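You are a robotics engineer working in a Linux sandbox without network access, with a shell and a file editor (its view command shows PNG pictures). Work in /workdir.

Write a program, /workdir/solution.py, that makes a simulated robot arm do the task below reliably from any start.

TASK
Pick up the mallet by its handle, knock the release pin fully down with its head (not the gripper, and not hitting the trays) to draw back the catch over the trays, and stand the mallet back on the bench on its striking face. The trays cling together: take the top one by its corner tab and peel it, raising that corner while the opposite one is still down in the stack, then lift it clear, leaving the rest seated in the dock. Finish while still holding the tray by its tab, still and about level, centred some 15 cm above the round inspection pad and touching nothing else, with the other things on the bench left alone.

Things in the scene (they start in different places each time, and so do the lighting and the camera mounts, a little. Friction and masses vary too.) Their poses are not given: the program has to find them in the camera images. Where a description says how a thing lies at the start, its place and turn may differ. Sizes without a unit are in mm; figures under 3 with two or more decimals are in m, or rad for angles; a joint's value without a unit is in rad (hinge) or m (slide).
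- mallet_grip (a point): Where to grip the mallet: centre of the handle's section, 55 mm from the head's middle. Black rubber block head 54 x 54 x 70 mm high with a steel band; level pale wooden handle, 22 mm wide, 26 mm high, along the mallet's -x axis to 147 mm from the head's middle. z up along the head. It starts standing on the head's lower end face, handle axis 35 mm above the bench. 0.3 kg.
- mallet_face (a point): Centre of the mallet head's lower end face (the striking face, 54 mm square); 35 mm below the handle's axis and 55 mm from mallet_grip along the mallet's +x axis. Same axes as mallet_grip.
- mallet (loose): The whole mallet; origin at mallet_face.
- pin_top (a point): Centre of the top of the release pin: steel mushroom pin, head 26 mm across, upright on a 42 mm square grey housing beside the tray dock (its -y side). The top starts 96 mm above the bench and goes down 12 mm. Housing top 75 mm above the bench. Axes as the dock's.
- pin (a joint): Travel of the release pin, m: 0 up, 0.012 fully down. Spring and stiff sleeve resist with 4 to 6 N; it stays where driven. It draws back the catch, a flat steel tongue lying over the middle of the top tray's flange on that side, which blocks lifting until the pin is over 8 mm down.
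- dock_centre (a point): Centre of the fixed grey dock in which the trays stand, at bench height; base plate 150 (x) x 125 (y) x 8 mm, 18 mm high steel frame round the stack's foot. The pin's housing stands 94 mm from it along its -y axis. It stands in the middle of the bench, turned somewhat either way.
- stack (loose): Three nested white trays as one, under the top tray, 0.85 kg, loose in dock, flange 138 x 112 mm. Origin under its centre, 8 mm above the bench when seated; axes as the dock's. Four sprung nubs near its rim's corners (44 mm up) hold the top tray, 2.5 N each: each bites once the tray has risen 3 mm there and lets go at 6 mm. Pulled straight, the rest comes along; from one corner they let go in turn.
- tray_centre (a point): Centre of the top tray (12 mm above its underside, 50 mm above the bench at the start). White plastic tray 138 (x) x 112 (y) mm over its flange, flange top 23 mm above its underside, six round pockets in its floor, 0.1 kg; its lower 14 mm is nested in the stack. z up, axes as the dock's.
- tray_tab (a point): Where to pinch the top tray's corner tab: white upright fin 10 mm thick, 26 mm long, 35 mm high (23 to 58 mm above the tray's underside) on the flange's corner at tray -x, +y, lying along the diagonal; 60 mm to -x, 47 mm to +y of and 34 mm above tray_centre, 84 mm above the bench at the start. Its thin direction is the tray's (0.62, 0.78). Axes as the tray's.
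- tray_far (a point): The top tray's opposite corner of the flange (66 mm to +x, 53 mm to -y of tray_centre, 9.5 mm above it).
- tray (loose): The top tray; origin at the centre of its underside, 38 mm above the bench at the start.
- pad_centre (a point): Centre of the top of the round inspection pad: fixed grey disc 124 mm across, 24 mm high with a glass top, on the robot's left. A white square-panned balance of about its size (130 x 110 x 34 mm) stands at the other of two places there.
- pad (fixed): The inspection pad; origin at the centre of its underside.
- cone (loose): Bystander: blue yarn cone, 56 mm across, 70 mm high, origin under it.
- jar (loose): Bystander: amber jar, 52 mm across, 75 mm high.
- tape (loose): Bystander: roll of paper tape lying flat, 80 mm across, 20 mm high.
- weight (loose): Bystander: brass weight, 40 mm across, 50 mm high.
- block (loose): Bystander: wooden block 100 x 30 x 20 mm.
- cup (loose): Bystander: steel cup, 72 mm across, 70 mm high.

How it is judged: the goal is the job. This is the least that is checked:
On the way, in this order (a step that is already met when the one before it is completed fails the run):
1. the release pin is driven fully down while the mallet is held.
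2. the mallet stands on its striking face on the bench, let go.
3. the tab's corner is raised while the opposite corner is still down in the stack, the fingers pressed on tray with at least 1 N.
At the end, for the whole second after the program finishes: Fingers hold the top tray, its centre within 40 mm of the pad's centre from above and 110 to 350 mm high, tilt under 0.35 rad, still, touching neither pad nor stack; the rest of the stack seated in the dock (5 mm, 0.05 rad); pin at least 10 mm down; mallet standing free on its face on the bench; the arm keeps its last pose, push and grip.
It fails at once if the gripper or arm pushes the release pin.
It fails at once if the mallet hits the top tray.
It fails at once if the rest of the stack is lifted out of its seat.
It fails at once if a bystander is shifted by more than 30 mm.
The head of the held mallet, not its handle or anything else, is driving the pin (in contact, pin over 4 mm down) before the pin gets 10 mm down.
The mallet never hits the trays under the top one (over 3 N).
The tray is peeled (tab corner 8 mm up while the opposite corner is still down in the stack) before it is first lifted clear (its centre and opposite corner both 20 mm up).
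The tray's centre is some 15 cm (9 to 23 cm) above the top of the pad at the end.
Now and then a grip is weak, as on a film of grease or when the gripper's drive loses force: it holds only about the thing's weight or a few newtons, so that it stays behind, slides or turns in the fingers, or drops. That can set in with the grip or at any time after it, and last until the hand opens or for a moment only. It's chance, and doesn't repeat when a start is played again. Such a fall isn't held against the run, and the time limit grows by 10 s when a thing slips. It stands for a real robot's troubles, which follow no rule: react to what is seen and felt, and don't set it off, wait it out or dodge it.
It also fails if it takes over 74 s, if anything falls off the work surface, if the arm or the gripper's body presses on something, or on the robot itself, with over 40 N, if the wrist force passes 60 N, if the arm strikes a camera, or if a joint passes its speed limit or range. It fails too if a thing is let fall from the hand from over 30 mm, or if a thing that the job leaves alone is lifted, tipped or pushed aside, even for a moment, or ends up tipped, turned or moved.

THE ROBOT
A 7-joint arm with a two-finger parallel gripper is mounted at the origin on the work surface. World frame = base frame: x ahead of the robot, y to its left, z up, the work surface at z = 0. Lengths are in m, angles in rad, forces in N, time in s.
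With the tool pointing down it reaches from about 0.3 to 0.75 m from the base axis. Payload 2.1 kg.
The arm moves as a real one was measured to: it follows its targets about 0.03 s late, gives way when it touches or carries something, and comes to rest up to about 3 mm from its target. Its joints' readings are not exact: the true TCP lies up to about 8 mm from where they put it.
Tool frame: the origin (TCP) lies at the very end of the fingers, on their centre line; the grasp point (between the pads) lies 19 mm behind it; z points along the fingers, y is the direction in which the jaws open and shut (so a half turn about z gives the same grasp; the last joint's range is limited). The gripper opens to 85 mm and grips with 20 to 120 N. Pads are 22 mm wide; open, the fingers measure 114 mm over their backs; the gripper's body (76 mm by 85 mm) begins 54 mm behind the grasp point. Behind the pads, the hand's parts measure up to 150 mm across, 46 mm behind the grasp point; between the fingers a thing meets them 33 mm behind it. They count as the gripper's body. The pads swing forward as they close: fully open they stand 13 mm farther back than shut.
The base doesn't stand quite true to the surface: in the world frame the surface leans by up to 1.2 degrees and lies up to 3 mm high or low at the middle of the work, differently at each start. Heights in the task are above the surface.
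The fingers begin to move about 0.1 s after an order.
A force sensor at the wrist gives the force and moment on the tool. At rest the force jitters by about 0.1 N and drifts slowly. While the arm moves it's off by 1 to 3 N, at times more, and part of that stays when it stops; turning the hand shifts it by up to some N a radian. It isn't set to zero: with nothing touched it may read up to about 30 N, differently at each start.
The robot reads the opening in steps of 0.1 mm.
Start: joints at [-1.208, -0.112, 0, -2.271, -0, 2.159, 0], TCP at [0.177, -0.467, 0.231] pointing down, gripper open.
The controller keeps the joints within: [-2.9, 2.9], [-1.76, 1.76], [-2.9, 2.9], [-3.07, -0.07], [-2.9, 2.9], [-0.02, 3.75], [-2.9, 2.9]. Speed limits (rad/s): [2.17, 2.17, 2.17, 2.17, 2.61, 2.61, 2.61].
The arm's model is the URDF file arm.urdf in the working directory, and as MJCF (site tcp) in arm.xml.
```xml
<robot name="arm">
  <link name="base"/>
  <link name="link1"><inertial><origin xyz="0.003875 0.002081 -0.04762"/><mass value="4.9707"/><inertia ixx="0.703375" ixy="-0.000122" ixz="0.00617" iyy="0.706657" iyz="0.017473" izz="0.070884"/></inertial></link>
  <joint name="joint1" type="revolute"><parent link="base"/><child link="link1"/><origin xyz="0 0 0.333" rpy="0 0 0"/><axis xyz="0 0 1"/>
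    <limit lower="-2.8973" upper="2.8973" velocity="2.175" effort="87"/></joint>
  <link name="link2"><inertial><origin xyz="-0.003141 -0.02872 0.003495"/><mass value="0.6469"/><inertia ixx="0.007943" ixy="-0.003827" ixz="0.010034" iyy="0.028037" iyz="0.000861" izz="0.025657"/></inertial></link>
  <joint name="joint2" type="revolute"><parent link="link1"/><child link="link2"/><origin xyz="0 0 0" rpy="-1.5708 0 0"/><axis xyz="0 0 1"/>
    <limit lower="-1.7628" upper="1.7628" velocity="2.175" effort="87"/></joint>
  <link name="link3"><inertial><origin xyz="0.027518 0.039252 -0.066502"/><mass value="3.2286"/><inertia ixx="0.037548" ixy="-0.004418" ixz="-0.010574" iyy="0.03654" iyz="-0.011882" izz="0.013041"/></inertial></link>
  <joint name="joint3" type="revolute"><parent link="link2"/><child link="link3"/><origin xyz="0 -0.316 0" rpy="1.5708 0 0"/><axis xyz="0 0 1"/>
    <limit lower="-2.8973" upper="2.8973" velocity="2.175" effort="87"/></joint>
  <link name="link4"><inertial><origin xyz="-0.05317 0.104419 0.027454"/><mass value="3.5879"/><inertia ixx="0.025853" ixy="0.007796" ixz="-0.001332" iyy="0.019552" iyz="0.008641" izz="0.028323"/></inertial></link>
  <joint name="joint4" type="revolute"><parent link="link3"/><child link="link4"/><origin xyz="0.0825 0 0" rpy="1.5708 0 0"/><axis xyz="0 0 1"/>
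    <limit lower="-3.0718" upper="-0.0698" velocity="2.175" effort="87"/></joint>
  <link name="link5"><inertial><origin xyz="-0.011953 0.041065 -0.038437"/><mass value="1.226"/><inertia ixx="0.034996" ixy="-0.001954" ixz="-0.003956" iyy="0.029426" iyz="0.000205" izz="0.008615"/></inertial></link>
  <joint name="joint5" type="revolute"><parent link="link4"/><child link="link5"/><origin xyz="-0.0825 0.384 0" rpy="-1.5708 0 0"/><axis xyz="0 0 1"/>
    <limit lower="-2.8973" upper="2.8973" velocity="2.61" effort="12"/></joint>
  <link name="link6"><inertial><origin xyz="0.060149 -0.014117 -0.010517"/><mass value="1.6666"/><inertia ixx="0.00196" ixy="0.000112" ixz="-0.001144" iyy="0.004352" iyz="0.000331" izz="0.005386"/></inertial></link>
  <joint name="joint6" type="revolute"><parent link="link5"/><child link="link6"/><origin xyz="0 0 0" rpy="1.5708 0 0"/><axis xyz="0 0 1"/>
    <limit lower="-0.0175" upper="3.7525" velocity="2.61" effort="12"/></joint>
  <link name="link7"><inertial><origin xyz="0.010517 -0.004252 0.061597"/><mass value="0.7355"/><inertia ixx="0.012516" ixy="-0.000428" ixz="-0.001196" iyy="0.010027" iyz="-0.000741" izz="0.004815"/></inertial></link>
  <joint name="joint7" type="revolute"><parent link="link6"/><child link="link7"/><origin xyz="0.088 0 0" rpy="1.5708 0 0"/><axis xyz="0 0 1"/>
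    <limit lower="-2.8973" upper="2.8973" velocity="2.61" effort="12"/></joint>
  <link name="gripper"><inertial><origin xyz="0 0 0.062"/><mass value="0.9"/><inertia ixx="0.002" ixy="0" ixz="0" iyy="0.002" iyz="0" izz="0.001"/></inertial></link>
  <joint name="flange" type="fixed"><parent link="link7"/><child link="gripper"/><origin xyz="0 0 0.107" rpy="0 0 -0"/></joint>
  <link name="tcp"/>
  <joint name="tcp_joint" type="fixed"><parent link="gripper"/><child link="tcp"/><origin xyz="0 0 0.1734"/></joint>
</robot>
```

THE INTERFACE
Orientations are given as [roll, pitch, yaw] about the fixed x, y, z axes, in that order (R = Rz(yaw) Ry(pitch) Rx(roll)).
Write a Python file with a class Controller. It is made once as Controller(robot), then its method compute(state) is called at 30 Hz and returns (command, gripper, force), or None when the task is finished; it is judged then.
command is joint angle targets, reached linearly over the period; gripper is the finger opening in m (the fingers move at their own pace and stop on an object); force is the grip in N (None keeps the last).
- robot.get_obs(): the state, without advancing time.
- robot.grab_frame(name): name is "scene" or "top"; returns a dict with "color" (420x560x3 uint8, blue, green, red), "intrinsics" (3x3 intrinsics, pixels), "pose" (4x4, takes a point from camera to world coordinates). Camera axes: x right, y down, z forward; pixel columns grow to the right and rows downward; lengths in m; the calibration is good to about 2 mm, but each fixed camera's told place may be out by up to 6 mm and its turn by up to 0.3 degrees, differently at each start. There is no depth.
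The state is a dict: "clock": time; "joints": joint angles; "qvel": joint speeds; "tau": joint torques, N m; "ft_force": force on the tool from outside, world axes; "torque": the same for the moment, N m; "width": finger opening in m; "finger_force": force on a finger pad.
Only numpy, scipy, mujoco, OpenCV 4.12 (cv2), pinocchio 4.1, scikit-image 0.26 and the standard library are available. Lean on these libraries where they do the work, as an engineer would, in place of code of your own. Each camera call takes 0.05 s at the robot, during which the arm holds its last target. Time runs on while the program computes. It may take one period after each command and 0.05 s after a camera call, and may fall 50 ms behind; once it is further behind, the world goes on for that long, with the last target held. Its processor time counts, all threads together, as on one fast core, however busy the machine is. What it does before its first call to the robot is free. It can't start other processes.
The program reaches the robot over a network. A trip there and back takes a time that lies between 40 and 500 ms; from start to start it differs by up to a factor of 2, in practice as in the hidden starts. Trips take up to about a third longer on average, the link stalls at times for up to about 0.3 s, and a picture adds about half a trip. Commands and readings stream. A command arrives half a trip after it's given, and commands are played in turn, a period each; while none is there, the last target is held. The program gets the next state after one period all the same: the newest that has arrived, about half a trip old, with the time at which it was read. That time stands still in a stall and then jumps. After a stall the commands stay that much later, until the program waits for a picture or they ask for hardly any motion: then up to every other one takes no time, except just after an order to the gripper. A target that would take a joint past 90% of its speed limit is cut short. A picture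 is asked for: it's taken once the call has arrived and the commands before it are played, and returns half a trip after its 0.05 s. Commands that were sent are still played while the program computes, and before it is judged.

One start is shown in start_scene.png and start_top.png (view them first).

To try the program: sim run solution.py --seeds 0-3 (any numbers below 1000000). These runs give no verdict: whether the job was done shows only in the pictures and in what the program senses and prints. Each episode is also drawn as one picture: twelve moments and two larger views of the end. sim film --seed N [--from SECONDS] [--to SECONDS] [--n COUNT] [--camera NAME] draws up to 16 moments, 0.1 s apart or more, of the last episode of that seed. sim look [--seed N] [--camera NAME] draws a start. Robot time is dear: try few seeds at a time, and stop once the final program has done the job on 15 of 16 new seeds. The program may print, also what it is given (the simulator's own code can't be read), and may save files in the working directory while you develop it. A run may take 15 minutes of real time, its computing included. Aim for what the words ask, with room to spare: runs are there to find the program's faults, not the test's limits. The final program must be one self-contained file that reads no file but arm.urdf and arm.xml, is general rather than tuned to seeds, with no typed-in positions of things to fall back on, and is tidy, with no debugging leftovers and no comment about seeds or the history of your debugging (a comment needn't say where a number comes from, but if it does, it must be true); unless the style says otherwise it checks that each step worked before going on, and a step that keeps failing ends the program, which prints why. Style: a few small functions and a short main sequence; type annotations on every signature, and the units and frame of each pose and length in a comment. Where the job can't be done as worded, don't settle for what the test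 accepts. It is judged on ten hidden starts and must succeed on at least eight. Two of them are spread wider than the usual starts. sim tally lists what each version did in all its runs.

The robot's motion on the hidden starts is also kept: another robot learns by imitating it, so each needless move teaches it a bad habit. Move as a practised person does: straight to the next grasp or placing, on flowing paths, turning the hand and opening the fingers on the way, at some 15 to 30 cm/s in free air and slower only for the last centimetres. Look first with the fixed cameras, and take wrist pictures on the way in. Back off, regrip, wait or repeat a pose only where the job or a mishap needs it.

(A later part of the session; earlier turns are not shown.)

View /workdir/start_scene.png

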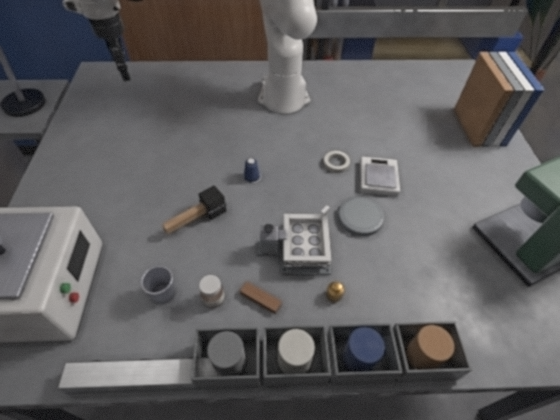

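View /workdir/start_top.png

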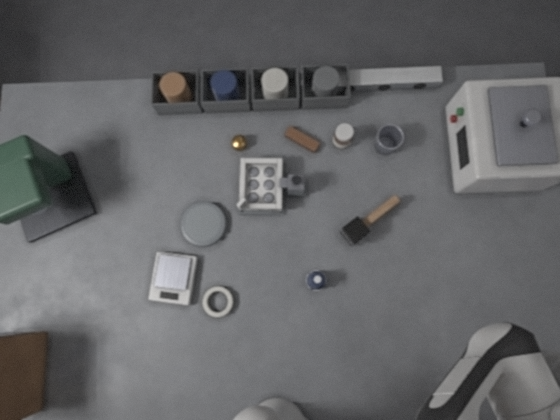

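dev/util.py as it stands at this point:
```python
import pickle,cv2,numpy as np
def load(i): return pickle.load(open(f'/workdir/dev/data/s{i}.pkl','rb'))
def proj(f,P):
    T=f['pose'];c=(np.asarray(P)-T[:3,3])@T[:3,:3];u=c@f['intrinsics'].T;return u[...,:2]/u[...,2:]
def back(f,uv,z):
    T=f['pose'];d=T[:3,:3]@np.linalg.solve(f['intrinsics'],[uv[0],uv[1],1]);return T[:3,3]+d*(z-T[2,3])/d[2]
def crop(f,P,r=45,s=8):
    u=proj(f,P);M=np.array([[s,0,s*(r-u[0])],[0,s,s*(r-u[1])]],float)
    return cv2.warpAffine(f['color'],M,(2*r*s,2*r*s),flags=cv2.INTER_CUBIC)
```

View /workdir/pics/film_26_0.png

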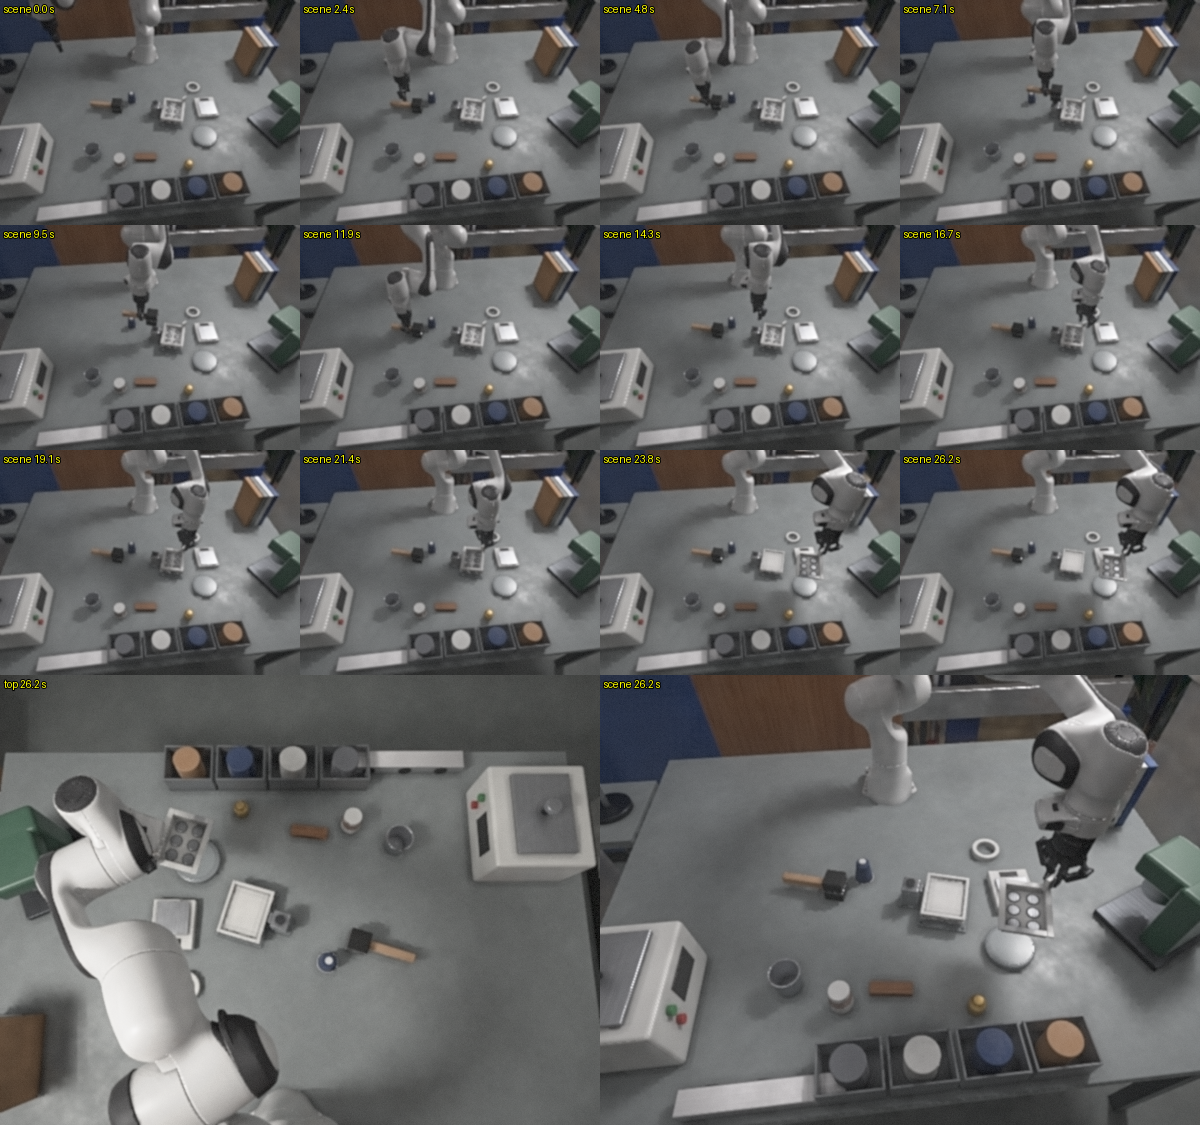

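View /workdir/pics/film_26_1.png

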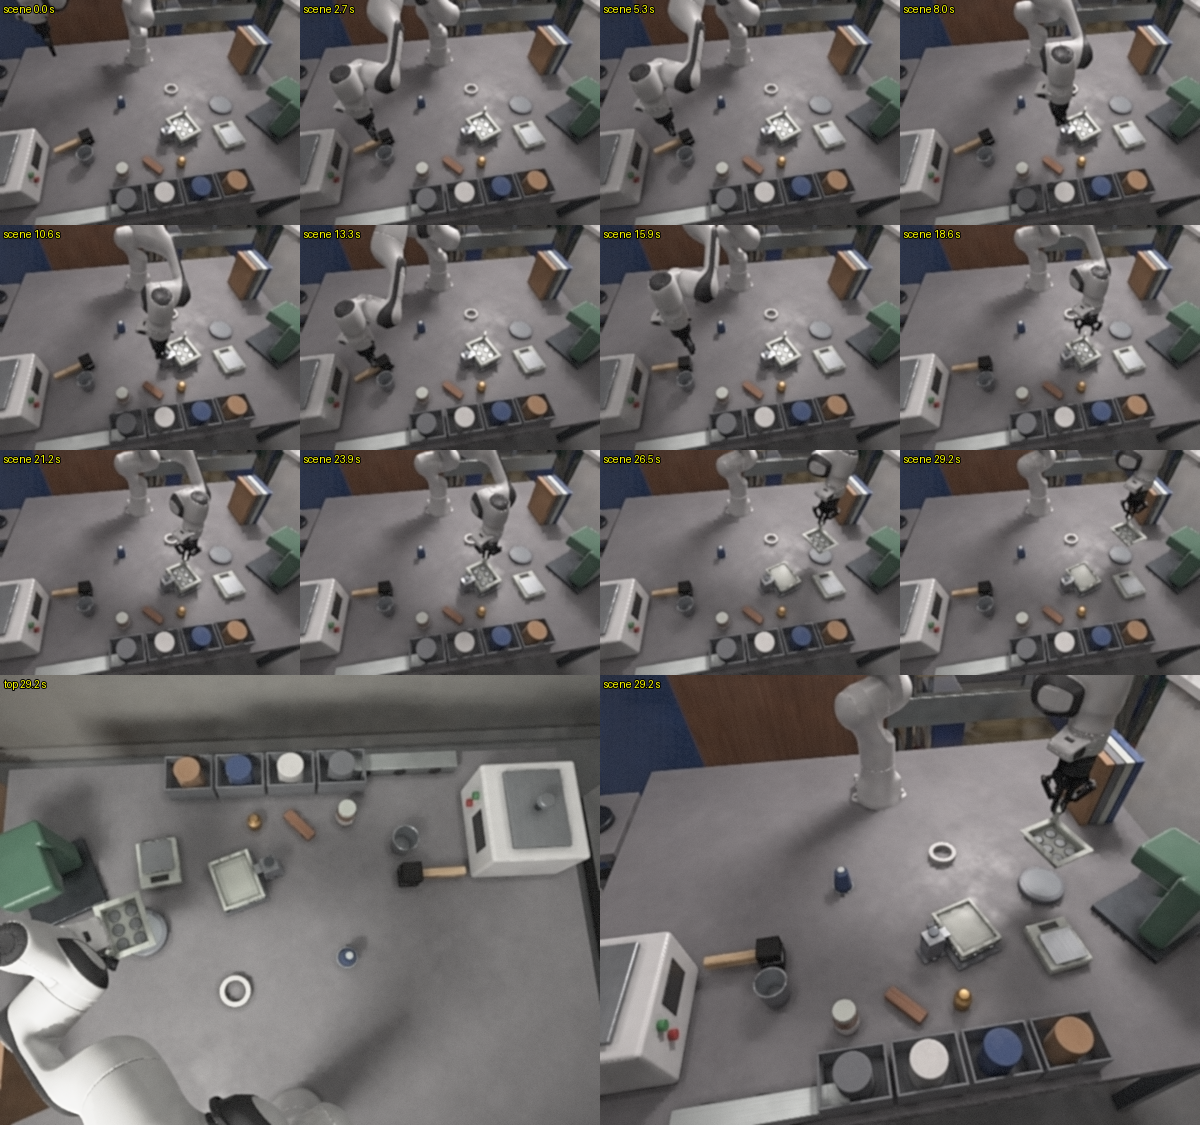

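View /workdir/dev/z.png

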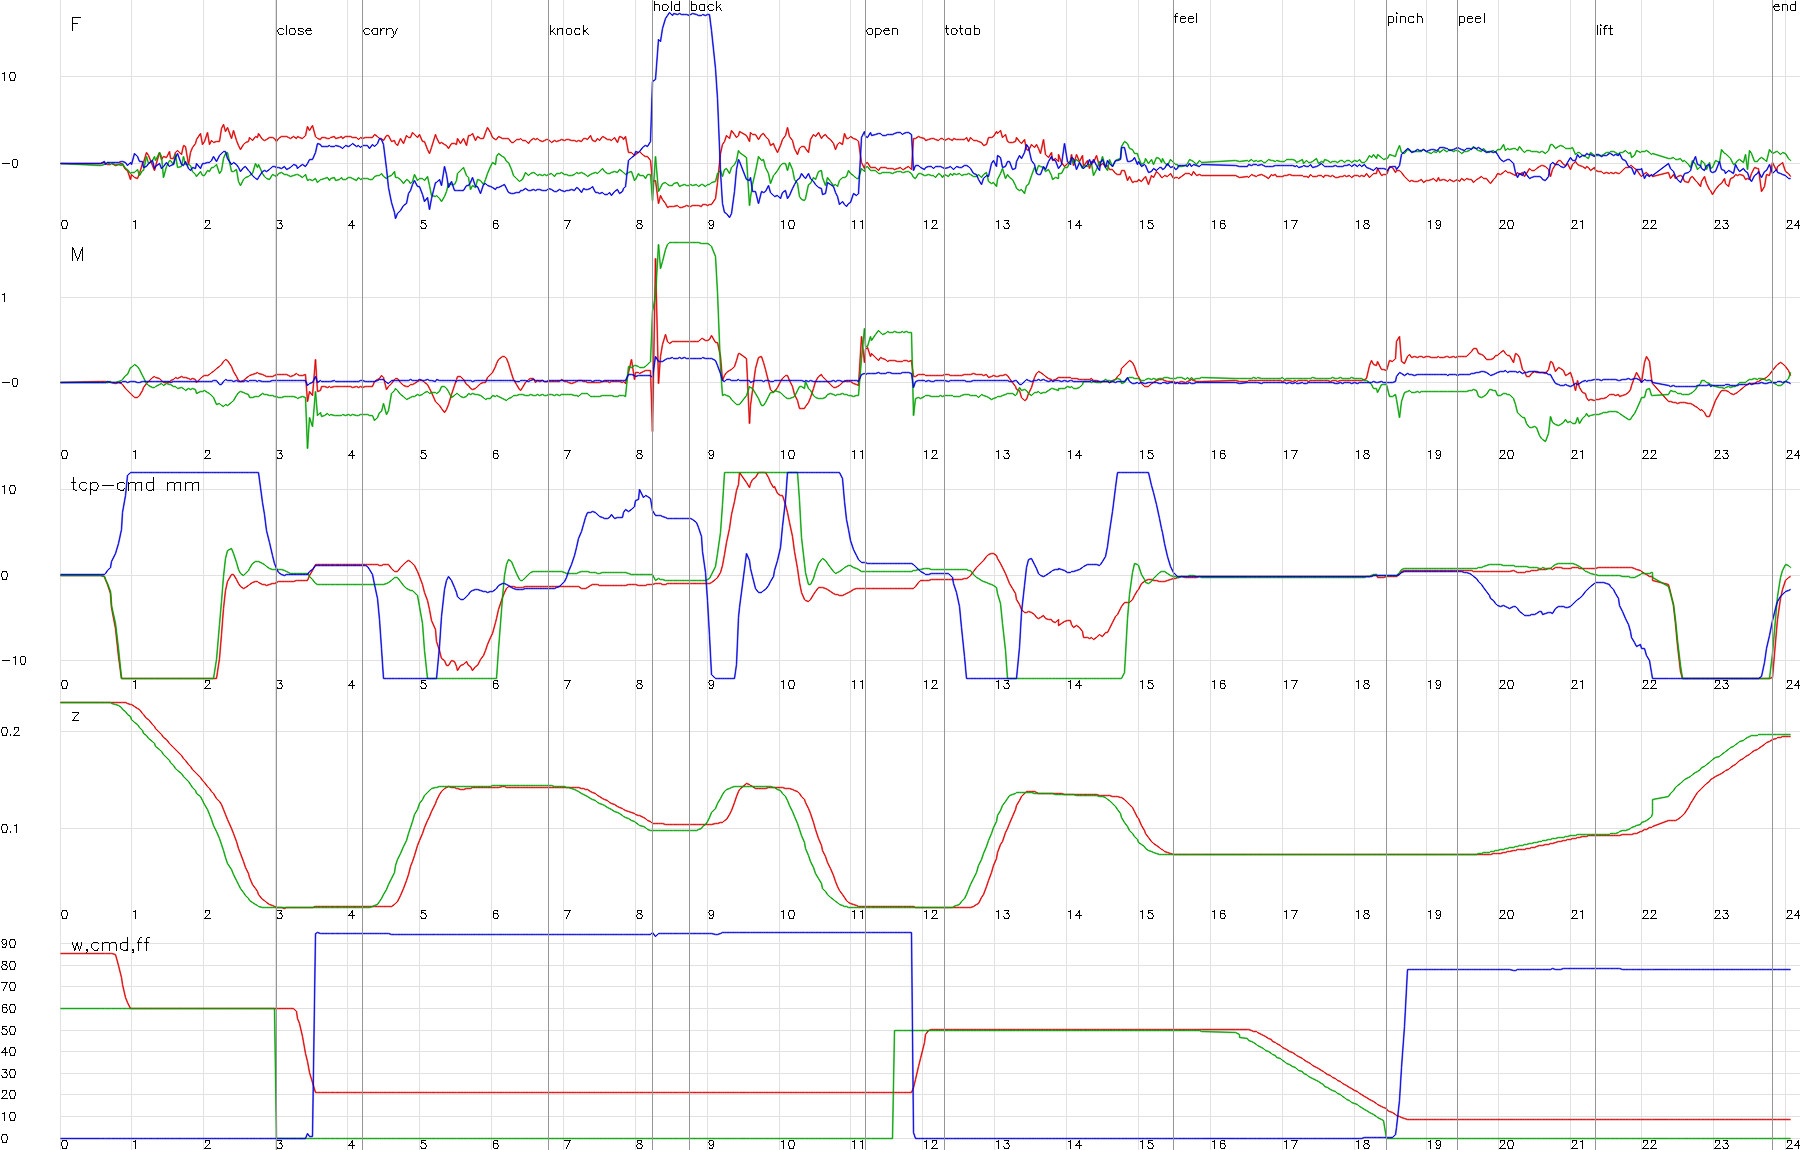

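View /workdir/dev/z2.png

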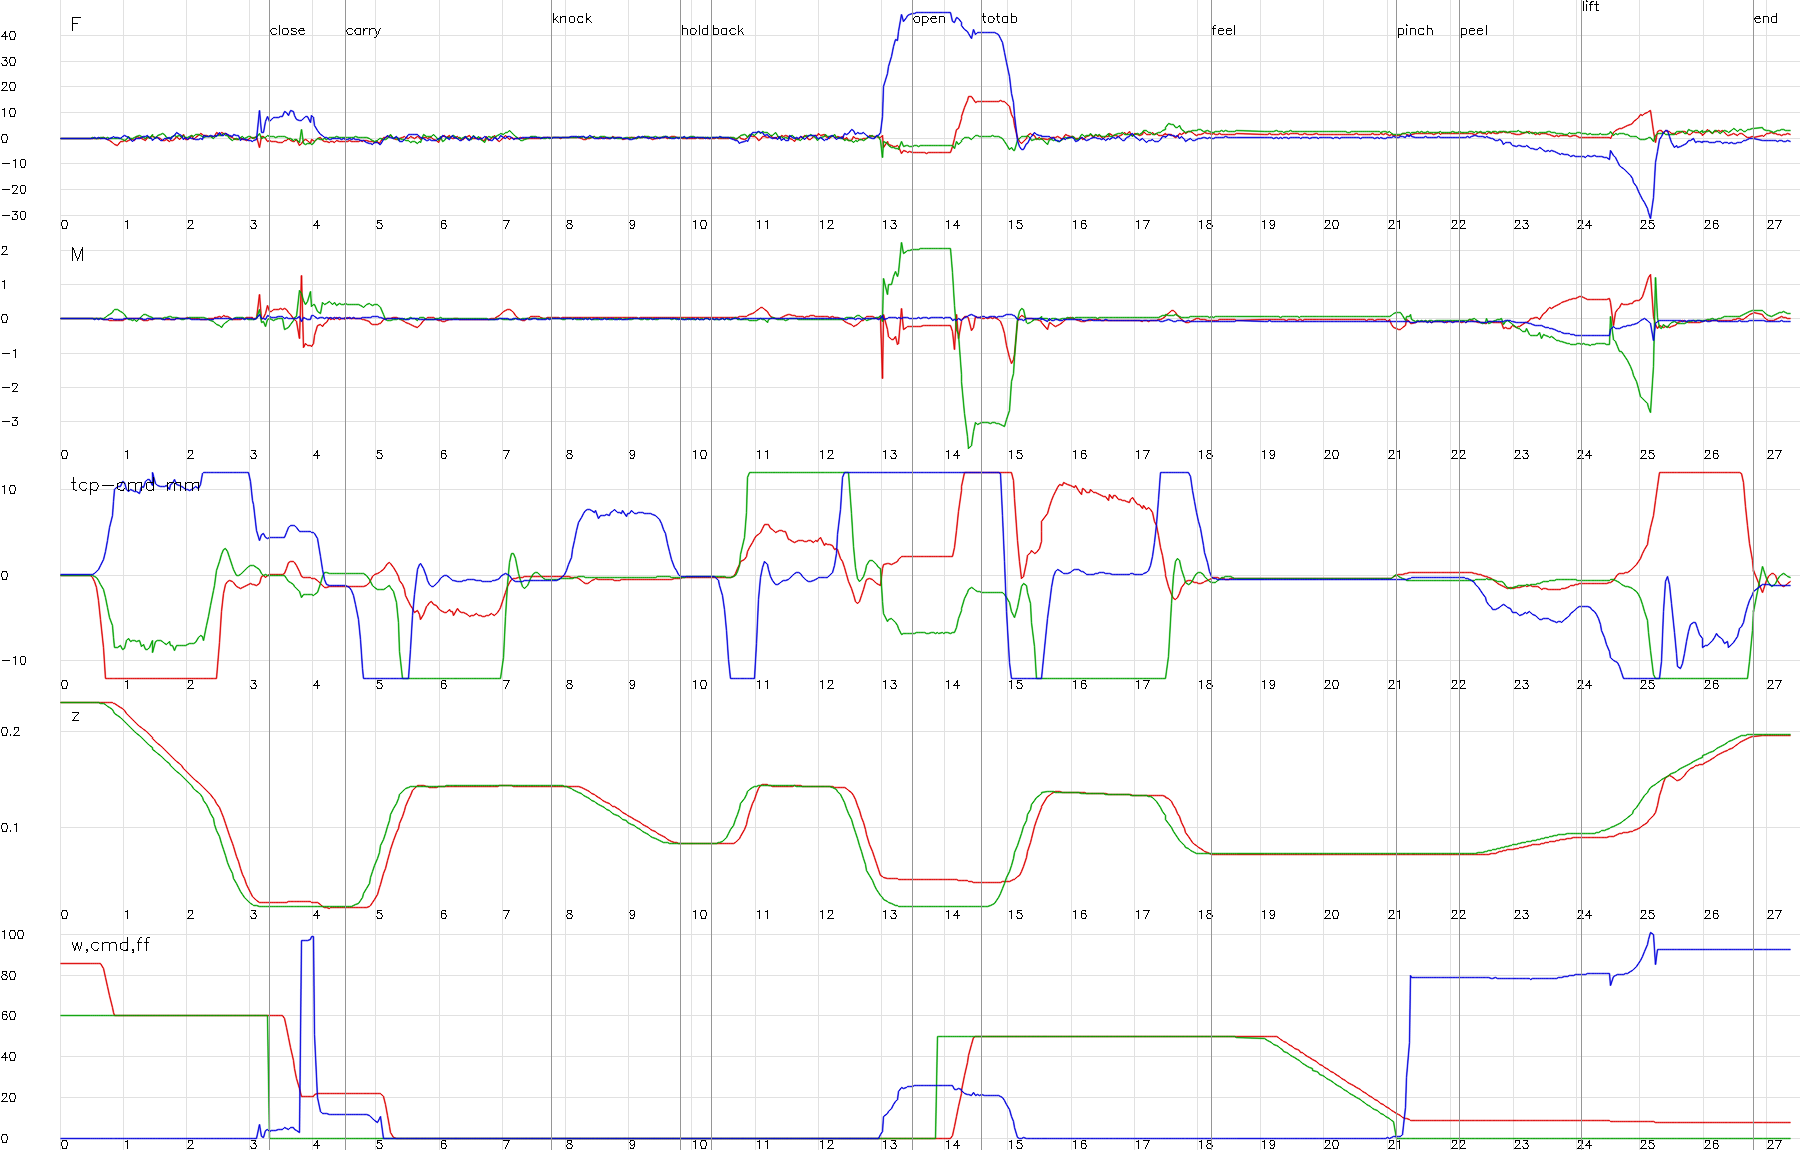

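```bash
cd /workdir; sim film --seed 1 --from 2.9 --to 4.1 --n 4 --camera scene; cd dev; python - <<'E'
from util import *
d=load(0)
print(back(d['top0'],(377,156),.07), back(d['scene0'],(153,284),.07))
L,fr=pickle.load(open('data/log_327432185.pkl','rb'));L2,fr2=pickle.load(open('data/log_353150843.pkl','rb'))
cv2.imwrite('z.png',np.vstack([np.hstack([crop(f[0][1],(*p,.12),70,4),crop(f[0][0],(*p,.08),70,4),crop(f[1][1],[l for l in LL][-1]['tcp'][:3,3],70,4)]) for f,p,LL in ((fr,(.46,.16),L),(fr2,(.54,.16),L2))]))
E
```

View /workdir/dev/z.png

```text
picture: /workdir/pics/part_0_1.png
[ 0.68421314 -0.30667638  0.07      ] [ 0.6983898  -0.31350949  0.07      ]
```

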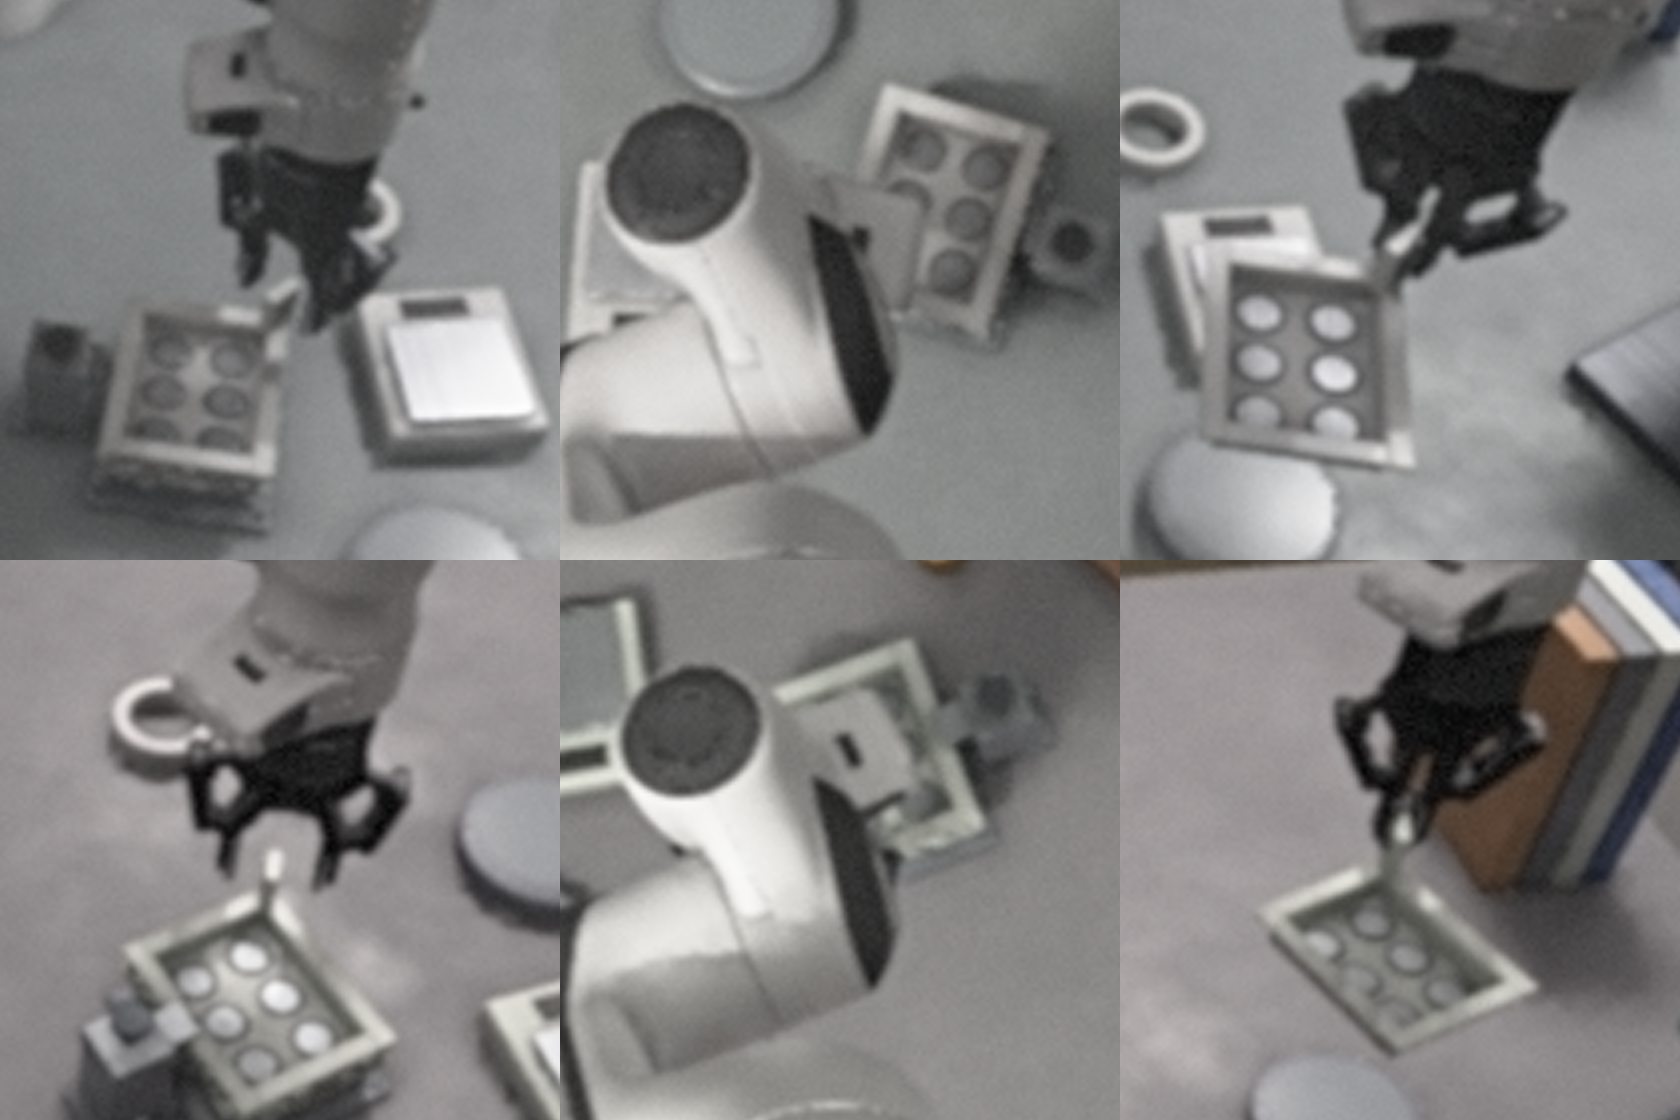

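View /workdir/pics/part_0_1.png

```bash
cd /workdir/dev; python - <<'E'
import pickle,numpy as np
np.set_printoptions(precision=2,suppress=True,linewidth=200)
L=pickle.load(open('data/log_353150843.pkl','rb'))[0]
for l in L:
    if 2.9<l['clock']<5.4: print('%.2f'%l['clock'],1e3*l['tcp'][:3,3],l['ft_force']-L[0]['ft_force'],l['torque']-L[0]['torque'],'%.1f %.1f'%(l['width']*1e3,l['finger_force']))
E
```

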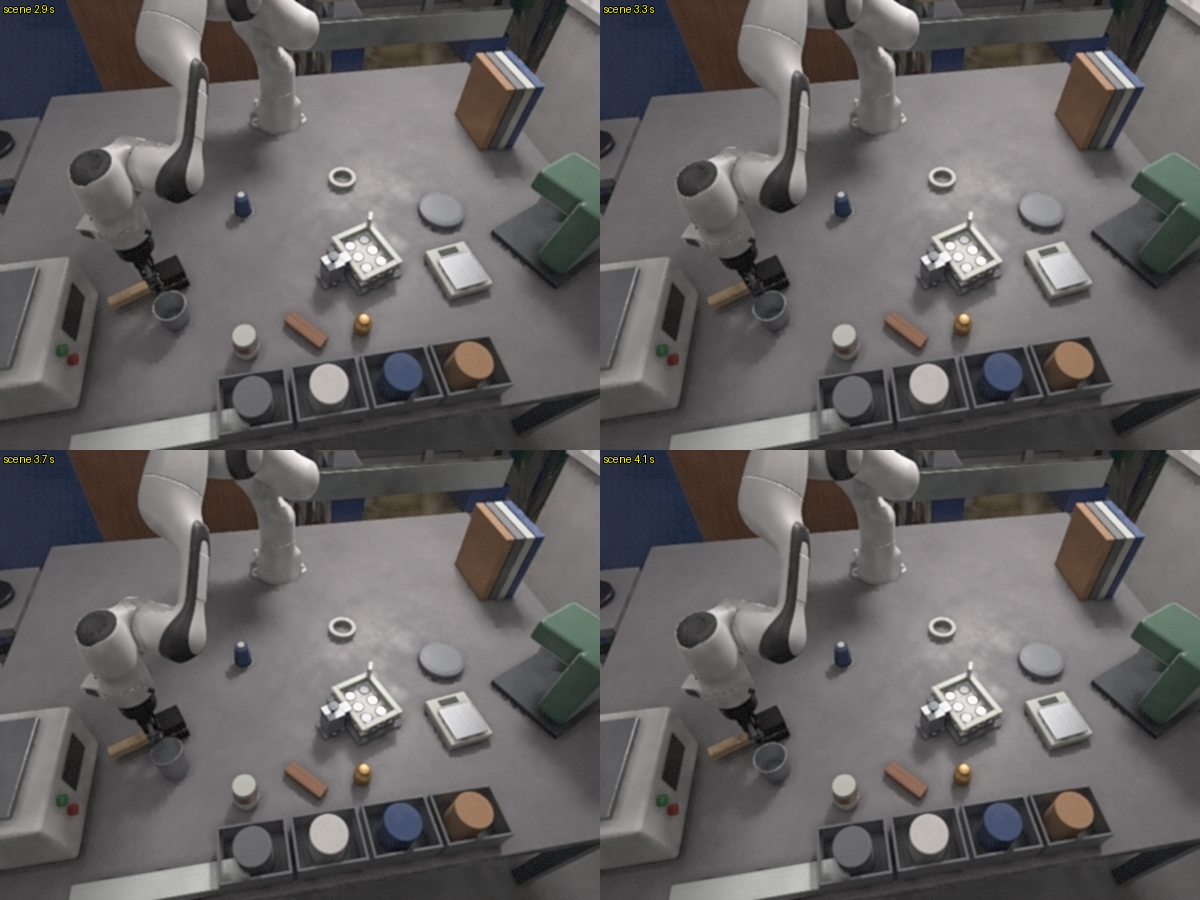

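```text
2.92 [ 609.21 -367.02   46.89] [-0.5  -0.07 -0.69] [ 0.02  0.01 -0.01] 60.0 0.0
2.95 [ 609.39 -366.72   41.55] [-0.89  0.15 -0.48] [ 0.03 -0.   -0.  ] 60.0 0.0
2.98 [ 609.51 -366.49   36.78] [-0.41  0.53 -0.97] [ 0.04 -0.02  0.  ] 60.0 0.0
3.02 [ 609.54 -366.37   32.63] [ 0.27  0.47 -1.07] [ 0.04 -0.01  0.  ] 60.0 0.0
3.05 [ 609.49 -366.37   29.15] [ 0.14 -0.14 -1.25] [ 0.04 -0.01 -0.  ] 60.0 0.0
3.07 [ 609.44 -366.4    27.65] [-0.28  0.35 -0.79] [ 0.02 -0.01 -0.01] 60.0 0.0
3.12 [ 609.3  -366.58   24.04] [ 0.49  0.15 -0.53] [ 0.02  0.   -0.  ] 60.0 0.0
3.16 [ 609.61 -366.88   22.42] [-3.59  1.64 10.77] [0.71 0.27 0.12] 60.0 6.9
3.19 [ 610.4  -367.31   22.87] [ 0.74 -0.24  2.11] [-0.03 -0.11  0.01] 60.0 0.6
3.22 [ 610.49 -367.5    22.94] [0.68 0.19 2.  ] [ 0.04 -0.07  0.02] 60.0 0.2
3.25 [ 610.25 -367.48   22.4 ] [-0.25  0.32  6.65] [ 0.15 -0.22 -0.01] 60.0 3.6
3.28 [ 610.52 -367.58   22.31] [-1.32  0.99  8.25] [ 0.4  -0.02  0.09] 60.0 4.1
3.31 [ 610.68 -367.56   22.41] [-1.06  0.69  6.44] [0.23 0.   0.06] 60.0 3.0
3.34 [ 610.68 -367.56   22.37] [-1.41  0.44  7.29] [ 0.21 -0.02  0.03] 60.0 3.6
3.38 [ 610.63 -367.59   22.32] [-1.31  0.43  7.96] [ 0.28 -0.05  0.04] 60.0 3.8
3.41 [ 610.67 -367.58   22.33] [-1.33  0.41  8.17] [ 0.28 -0.02  0.05] 60.0 3.8
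3.45 [ 610.68 -367.57   22.32] [-1.69  0.73  8.19] [ 0.27 -0.    0.05] 60.0 3.9
3.48 [ 610.68 -367.59   22.32] [-1.54  0.68  8.26] [0.3  0.   0.06] 60.0 3.9
3.52 [ 610.69 -367.58   22.32] [-1.74  0.58  8.25] [0.28 0.02 0.06] 60.0 4.0
3.55 [ 610.74 -367.6    22.36] [-0.97  0.67 10.4 ] [ 0.3  -0.3   0.01] 58.6 5.3
3.58 [ 611.39 -367.9    22.9 ] [-1.01  0.18  9.88] [ 0.26 -0.27  0.03] 54.2 4.8
3.62 [ 611.97 -368.22   23.5 ] [-0.   -0.01  8.98] [ 0.17 -0.26  0.02] 49.3 4.1
3.65 [ 612.18 -368.36   23.72] [-0.97 -0.27 10.61] [ 0.13 -0.16  0.01] 44.4 5.1
3.69 [ 612.16 -368.6    23.82] [-1.29 -0.83 10.43] [ 0.02 -0.05  0.  ] 38.1 5.0
3.72 [ 612.02 -368.81   23.8 ] [-1.4  -0.73  8.96] [-0.01  0.04  0.  ] 34.3 4.4
3.75 [ 611.71 -369.03   23.52] [-0.62 -0.66  7.3 ] [-0.08  0.08  0.01] 29.2 3.6
3.78 [ 610.98 -369.46   23.07] [-2.75 -1.53  6.95] [-0.57  0.83  0.07] 24.3 2.8
3.83 [ 610.35 -370.14   23.04] [-2.28  3.32  6.76] [ 1.26  0.74 -0.09] 20.5 97.1
3.85 [ 610.25 -369.78   23.08] [-0.96 -2.21  7.76] [-0.83  0.53  0.04] 20.5 97.1
3.88 [ 610.26 -369.8    23.09] [-0.42 -2.39  8.4 ] [-0.71  0.41 -0.  ] 20.5 97.2
3.92 [ 610.27 -369.79   23.09] [-0.96 -2.24  8.6 ] [-0.77  0.49 -0.01] 20.5 97.2
3.96 [ 610.25 -369.81   23.09] [-2.18 -1.93  6.01] [-0.77  0.81 -0.03] 20.4 97.6
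3.98 [ 610.16 -369.81   22.94] [-0.57 -2.59  8.69] [-0.81  0.37  0.09] 20.4 98.7
4.01 [ 610.18 -369.83   22.92] [-0.96 -2.17  7.92] [-0.72  0.43  0.09] 20.4 98.7
4.03 [ 610.14 -369.81   22.85] [-1.19 -1.39  5.05] [-0.5   0.41  0.07] 21.2 51.0
4.07 [ 609.96 -369.53   22.21] [-0.12 -0.07  2.87] [-0.2   0.21  0.02] 21.7 19.9
4.12 [ 609.57 -368.46   20.18] [ 0.32 -0.39  1.5 ] [-0.18  0.16  0.03] 21.9 12.8
4.15 [ 609.35 -367.69   18.68] [-0.93 -0.53  0.86] [-0.23  0.47  0.03] 21.9 12.0
4.18 [ 609.14 -367.25   17.48] [-1.24 -0.19  0.27] [-0.14  0.43  0.01] 21.9 11.9
4.22 [ 609.14 -367.19   16.85] [-1.4  -0.43  0.22] [-0.11  0.46  0.03] 21.9 11.8
4.26 [ 609.18 -367.3    16.74] [-1.62  0.16 -0.67] [0.04 0.49 0.02] 21.9 11.6
4.28 [ 609.19 -367.3    16.76] [-1.38  0.32 -0.49] [-0.02  0.47  0.03] 21.9 11.6
4.31 [ 609.19 -367.3    16.76] [-1.2   0.16 -0.33] [0.02 0.41 0.02] 21.9 11.6
4.35 [ 609.19 -367.31   16.76] [-1.59  0.41 -0.11] [-0.03  0.47  0.04] 21.9 11.6
4.38 [ 609.19 -367.31   16.76] [-1.11  0.46 -0.35] [0.05 0.39 0.01] 21.9 11.6
4.42 [ 609.19 -367.31   16.76] [-1.21  0.19 -0.18] [-0.02  0.44  0.03] 21.9 11.6
4.45 [ 609.19 -367.31   16.76] [-1.44  0.23 -0.36] [0.02 0.42 0.02] 21.9 11.6
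4.48 [ 609.19 -367.3    16.76] [-1.35  0.32 -0.29] [0.01 0.41 0.02] 21.9 11.6
4.53 [ 609.19 -367.31   16.76] [-1.18  0.4  -0.42] [-0.01  0.44  0.03] 21.9 11.6
4.55 [ 609.19 -367.31   16.76] [-1.33  0.38 -0.36] [0.03 0.41 0.02] 21.9 11.6
4.58 [ 609.19 -367.31   16.76] [-1.07  0.26 -0.32] [-0.    0.43  0.03] 21.9 11.6
4.62 [ 609.19 -367.31   16.77] [-1.23  0.23 -0.47] [0.01 0.41 0.02] 21.9 11.6
4.65 [ 609.19 -367.31   16.76] [-1.34  0.06 -0.25] [0.01 0.43 0.03] 21.9 11.6
4.68 [ 609.19 -367.31   16.76] [-1.22  0.57 -0.4 ] [0.01 0.43 0.02] 21.9 11.6
4.72 [ 609.19 -367.31   16.76] [-1.31  0.38 -0.49] [0.01 0.42 0.02] 21.9 11.6
4.76 [ 609.19 -367.32   16.79] [-1.07  0.29 -0.79] [0.02 0.4  0.02] 21.9 11.6
4.79 [ 609.21 -367.34   16.85] [-1.15  0.28 -1.08] [-0.02  0.36  0.03] 21.9 11.5
4.80 [ 609.22 -367.35   16.88] [-0.83  0.41 -1.12] [-0.02  0.34  0.03] 21.9 11.5
4.85 [ 609.37 -367.58   17.43] [-0.85  0.16 -1.59] [-0.06  0.41  0.05] 21.9 11.3
4.89 [ 609.71 -368.04   18.66] [-1.18 -0.06 -2.14] [-0.08  0.46  0.05] 21.9 10.9
4.91 [ 609.92 -368.27   19.45] [-1.24 -0.36 -2.29] [-0.13  0.4   0.05] 21.9 10.6
4.95 [ 610.39 -368.76   22.35] [-1.38 -1.02 -2.67] [-0.15  0.4   0.05] 21.9 9.7
4.98 [ 610.62 -369.01   25.81] [-1.67 -1.28 -1.9 ] [-0.17  0.43  0.06] 21.9 8.7
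5.02 [ 610.76 -369.13   30.41] [-1.27 -0.92 -1.8 ] [-0.17  0.43  0.06] 21.9 7.5
5.06 [ 610.91 -369.22   37.74] [-2.08 -0.26 -2.34] [-0.14  0.36  0.05] 21.7 9.5
5.08 [ 610.98 -369.24   41.1 ] [-1.5  -0.13 -2.41] [-0.13  0.32  0.05] 21.6 10.5
5.12 [ 611.24 -369.15   52.13] [ 0.17 -0.57 -0.45] [-0.03  0.12  0.  ] 20.2 0.0
5.15 [ 611.53 -368.99   57.99] [ 0.42 -0.43  0.12] [ 0.01 -0.01 -0.01] 16.2 0.0
5.18 [ 611.93 -368.69   65.87] [0.62 0.01 1.13] [ 0.   -0.05  0.  ] 10.8 0.0
5.22 [ 612.06 -368.35   73.5 ] [0.65 0.84 0.3 ] [ 0.02 -0.05  0.  ] 5.5 0.0
5.23 [ 612.01 -368.18   77.15] [0.92 1.54 0.13] [ 0.02 -0.04 -0.  ] 2.8 0.0
5.28 [ 611.59 -367.74   87.33] [-0.1  -0.19 -0.32] [ 0.04 -0.03 -0.  ] 0.1 0.0
5.33 [ 611.23 -367.57   95.12] [-0.69  0.13  0.54] [ 0.04 -0.01  0.  ] 0.0 0.0
5.35 [ 611.1  -367.55   99.64] [-0.12 -0.8  -0.05] [ 0.02 -0.   -0.  ] 0.0 0.0
5.38 [ 611.04 -367.57  104.12] [-0.15 -0.14 -1.33] [ 0.01 -0.01  0.  ] 0.0 0.0
```

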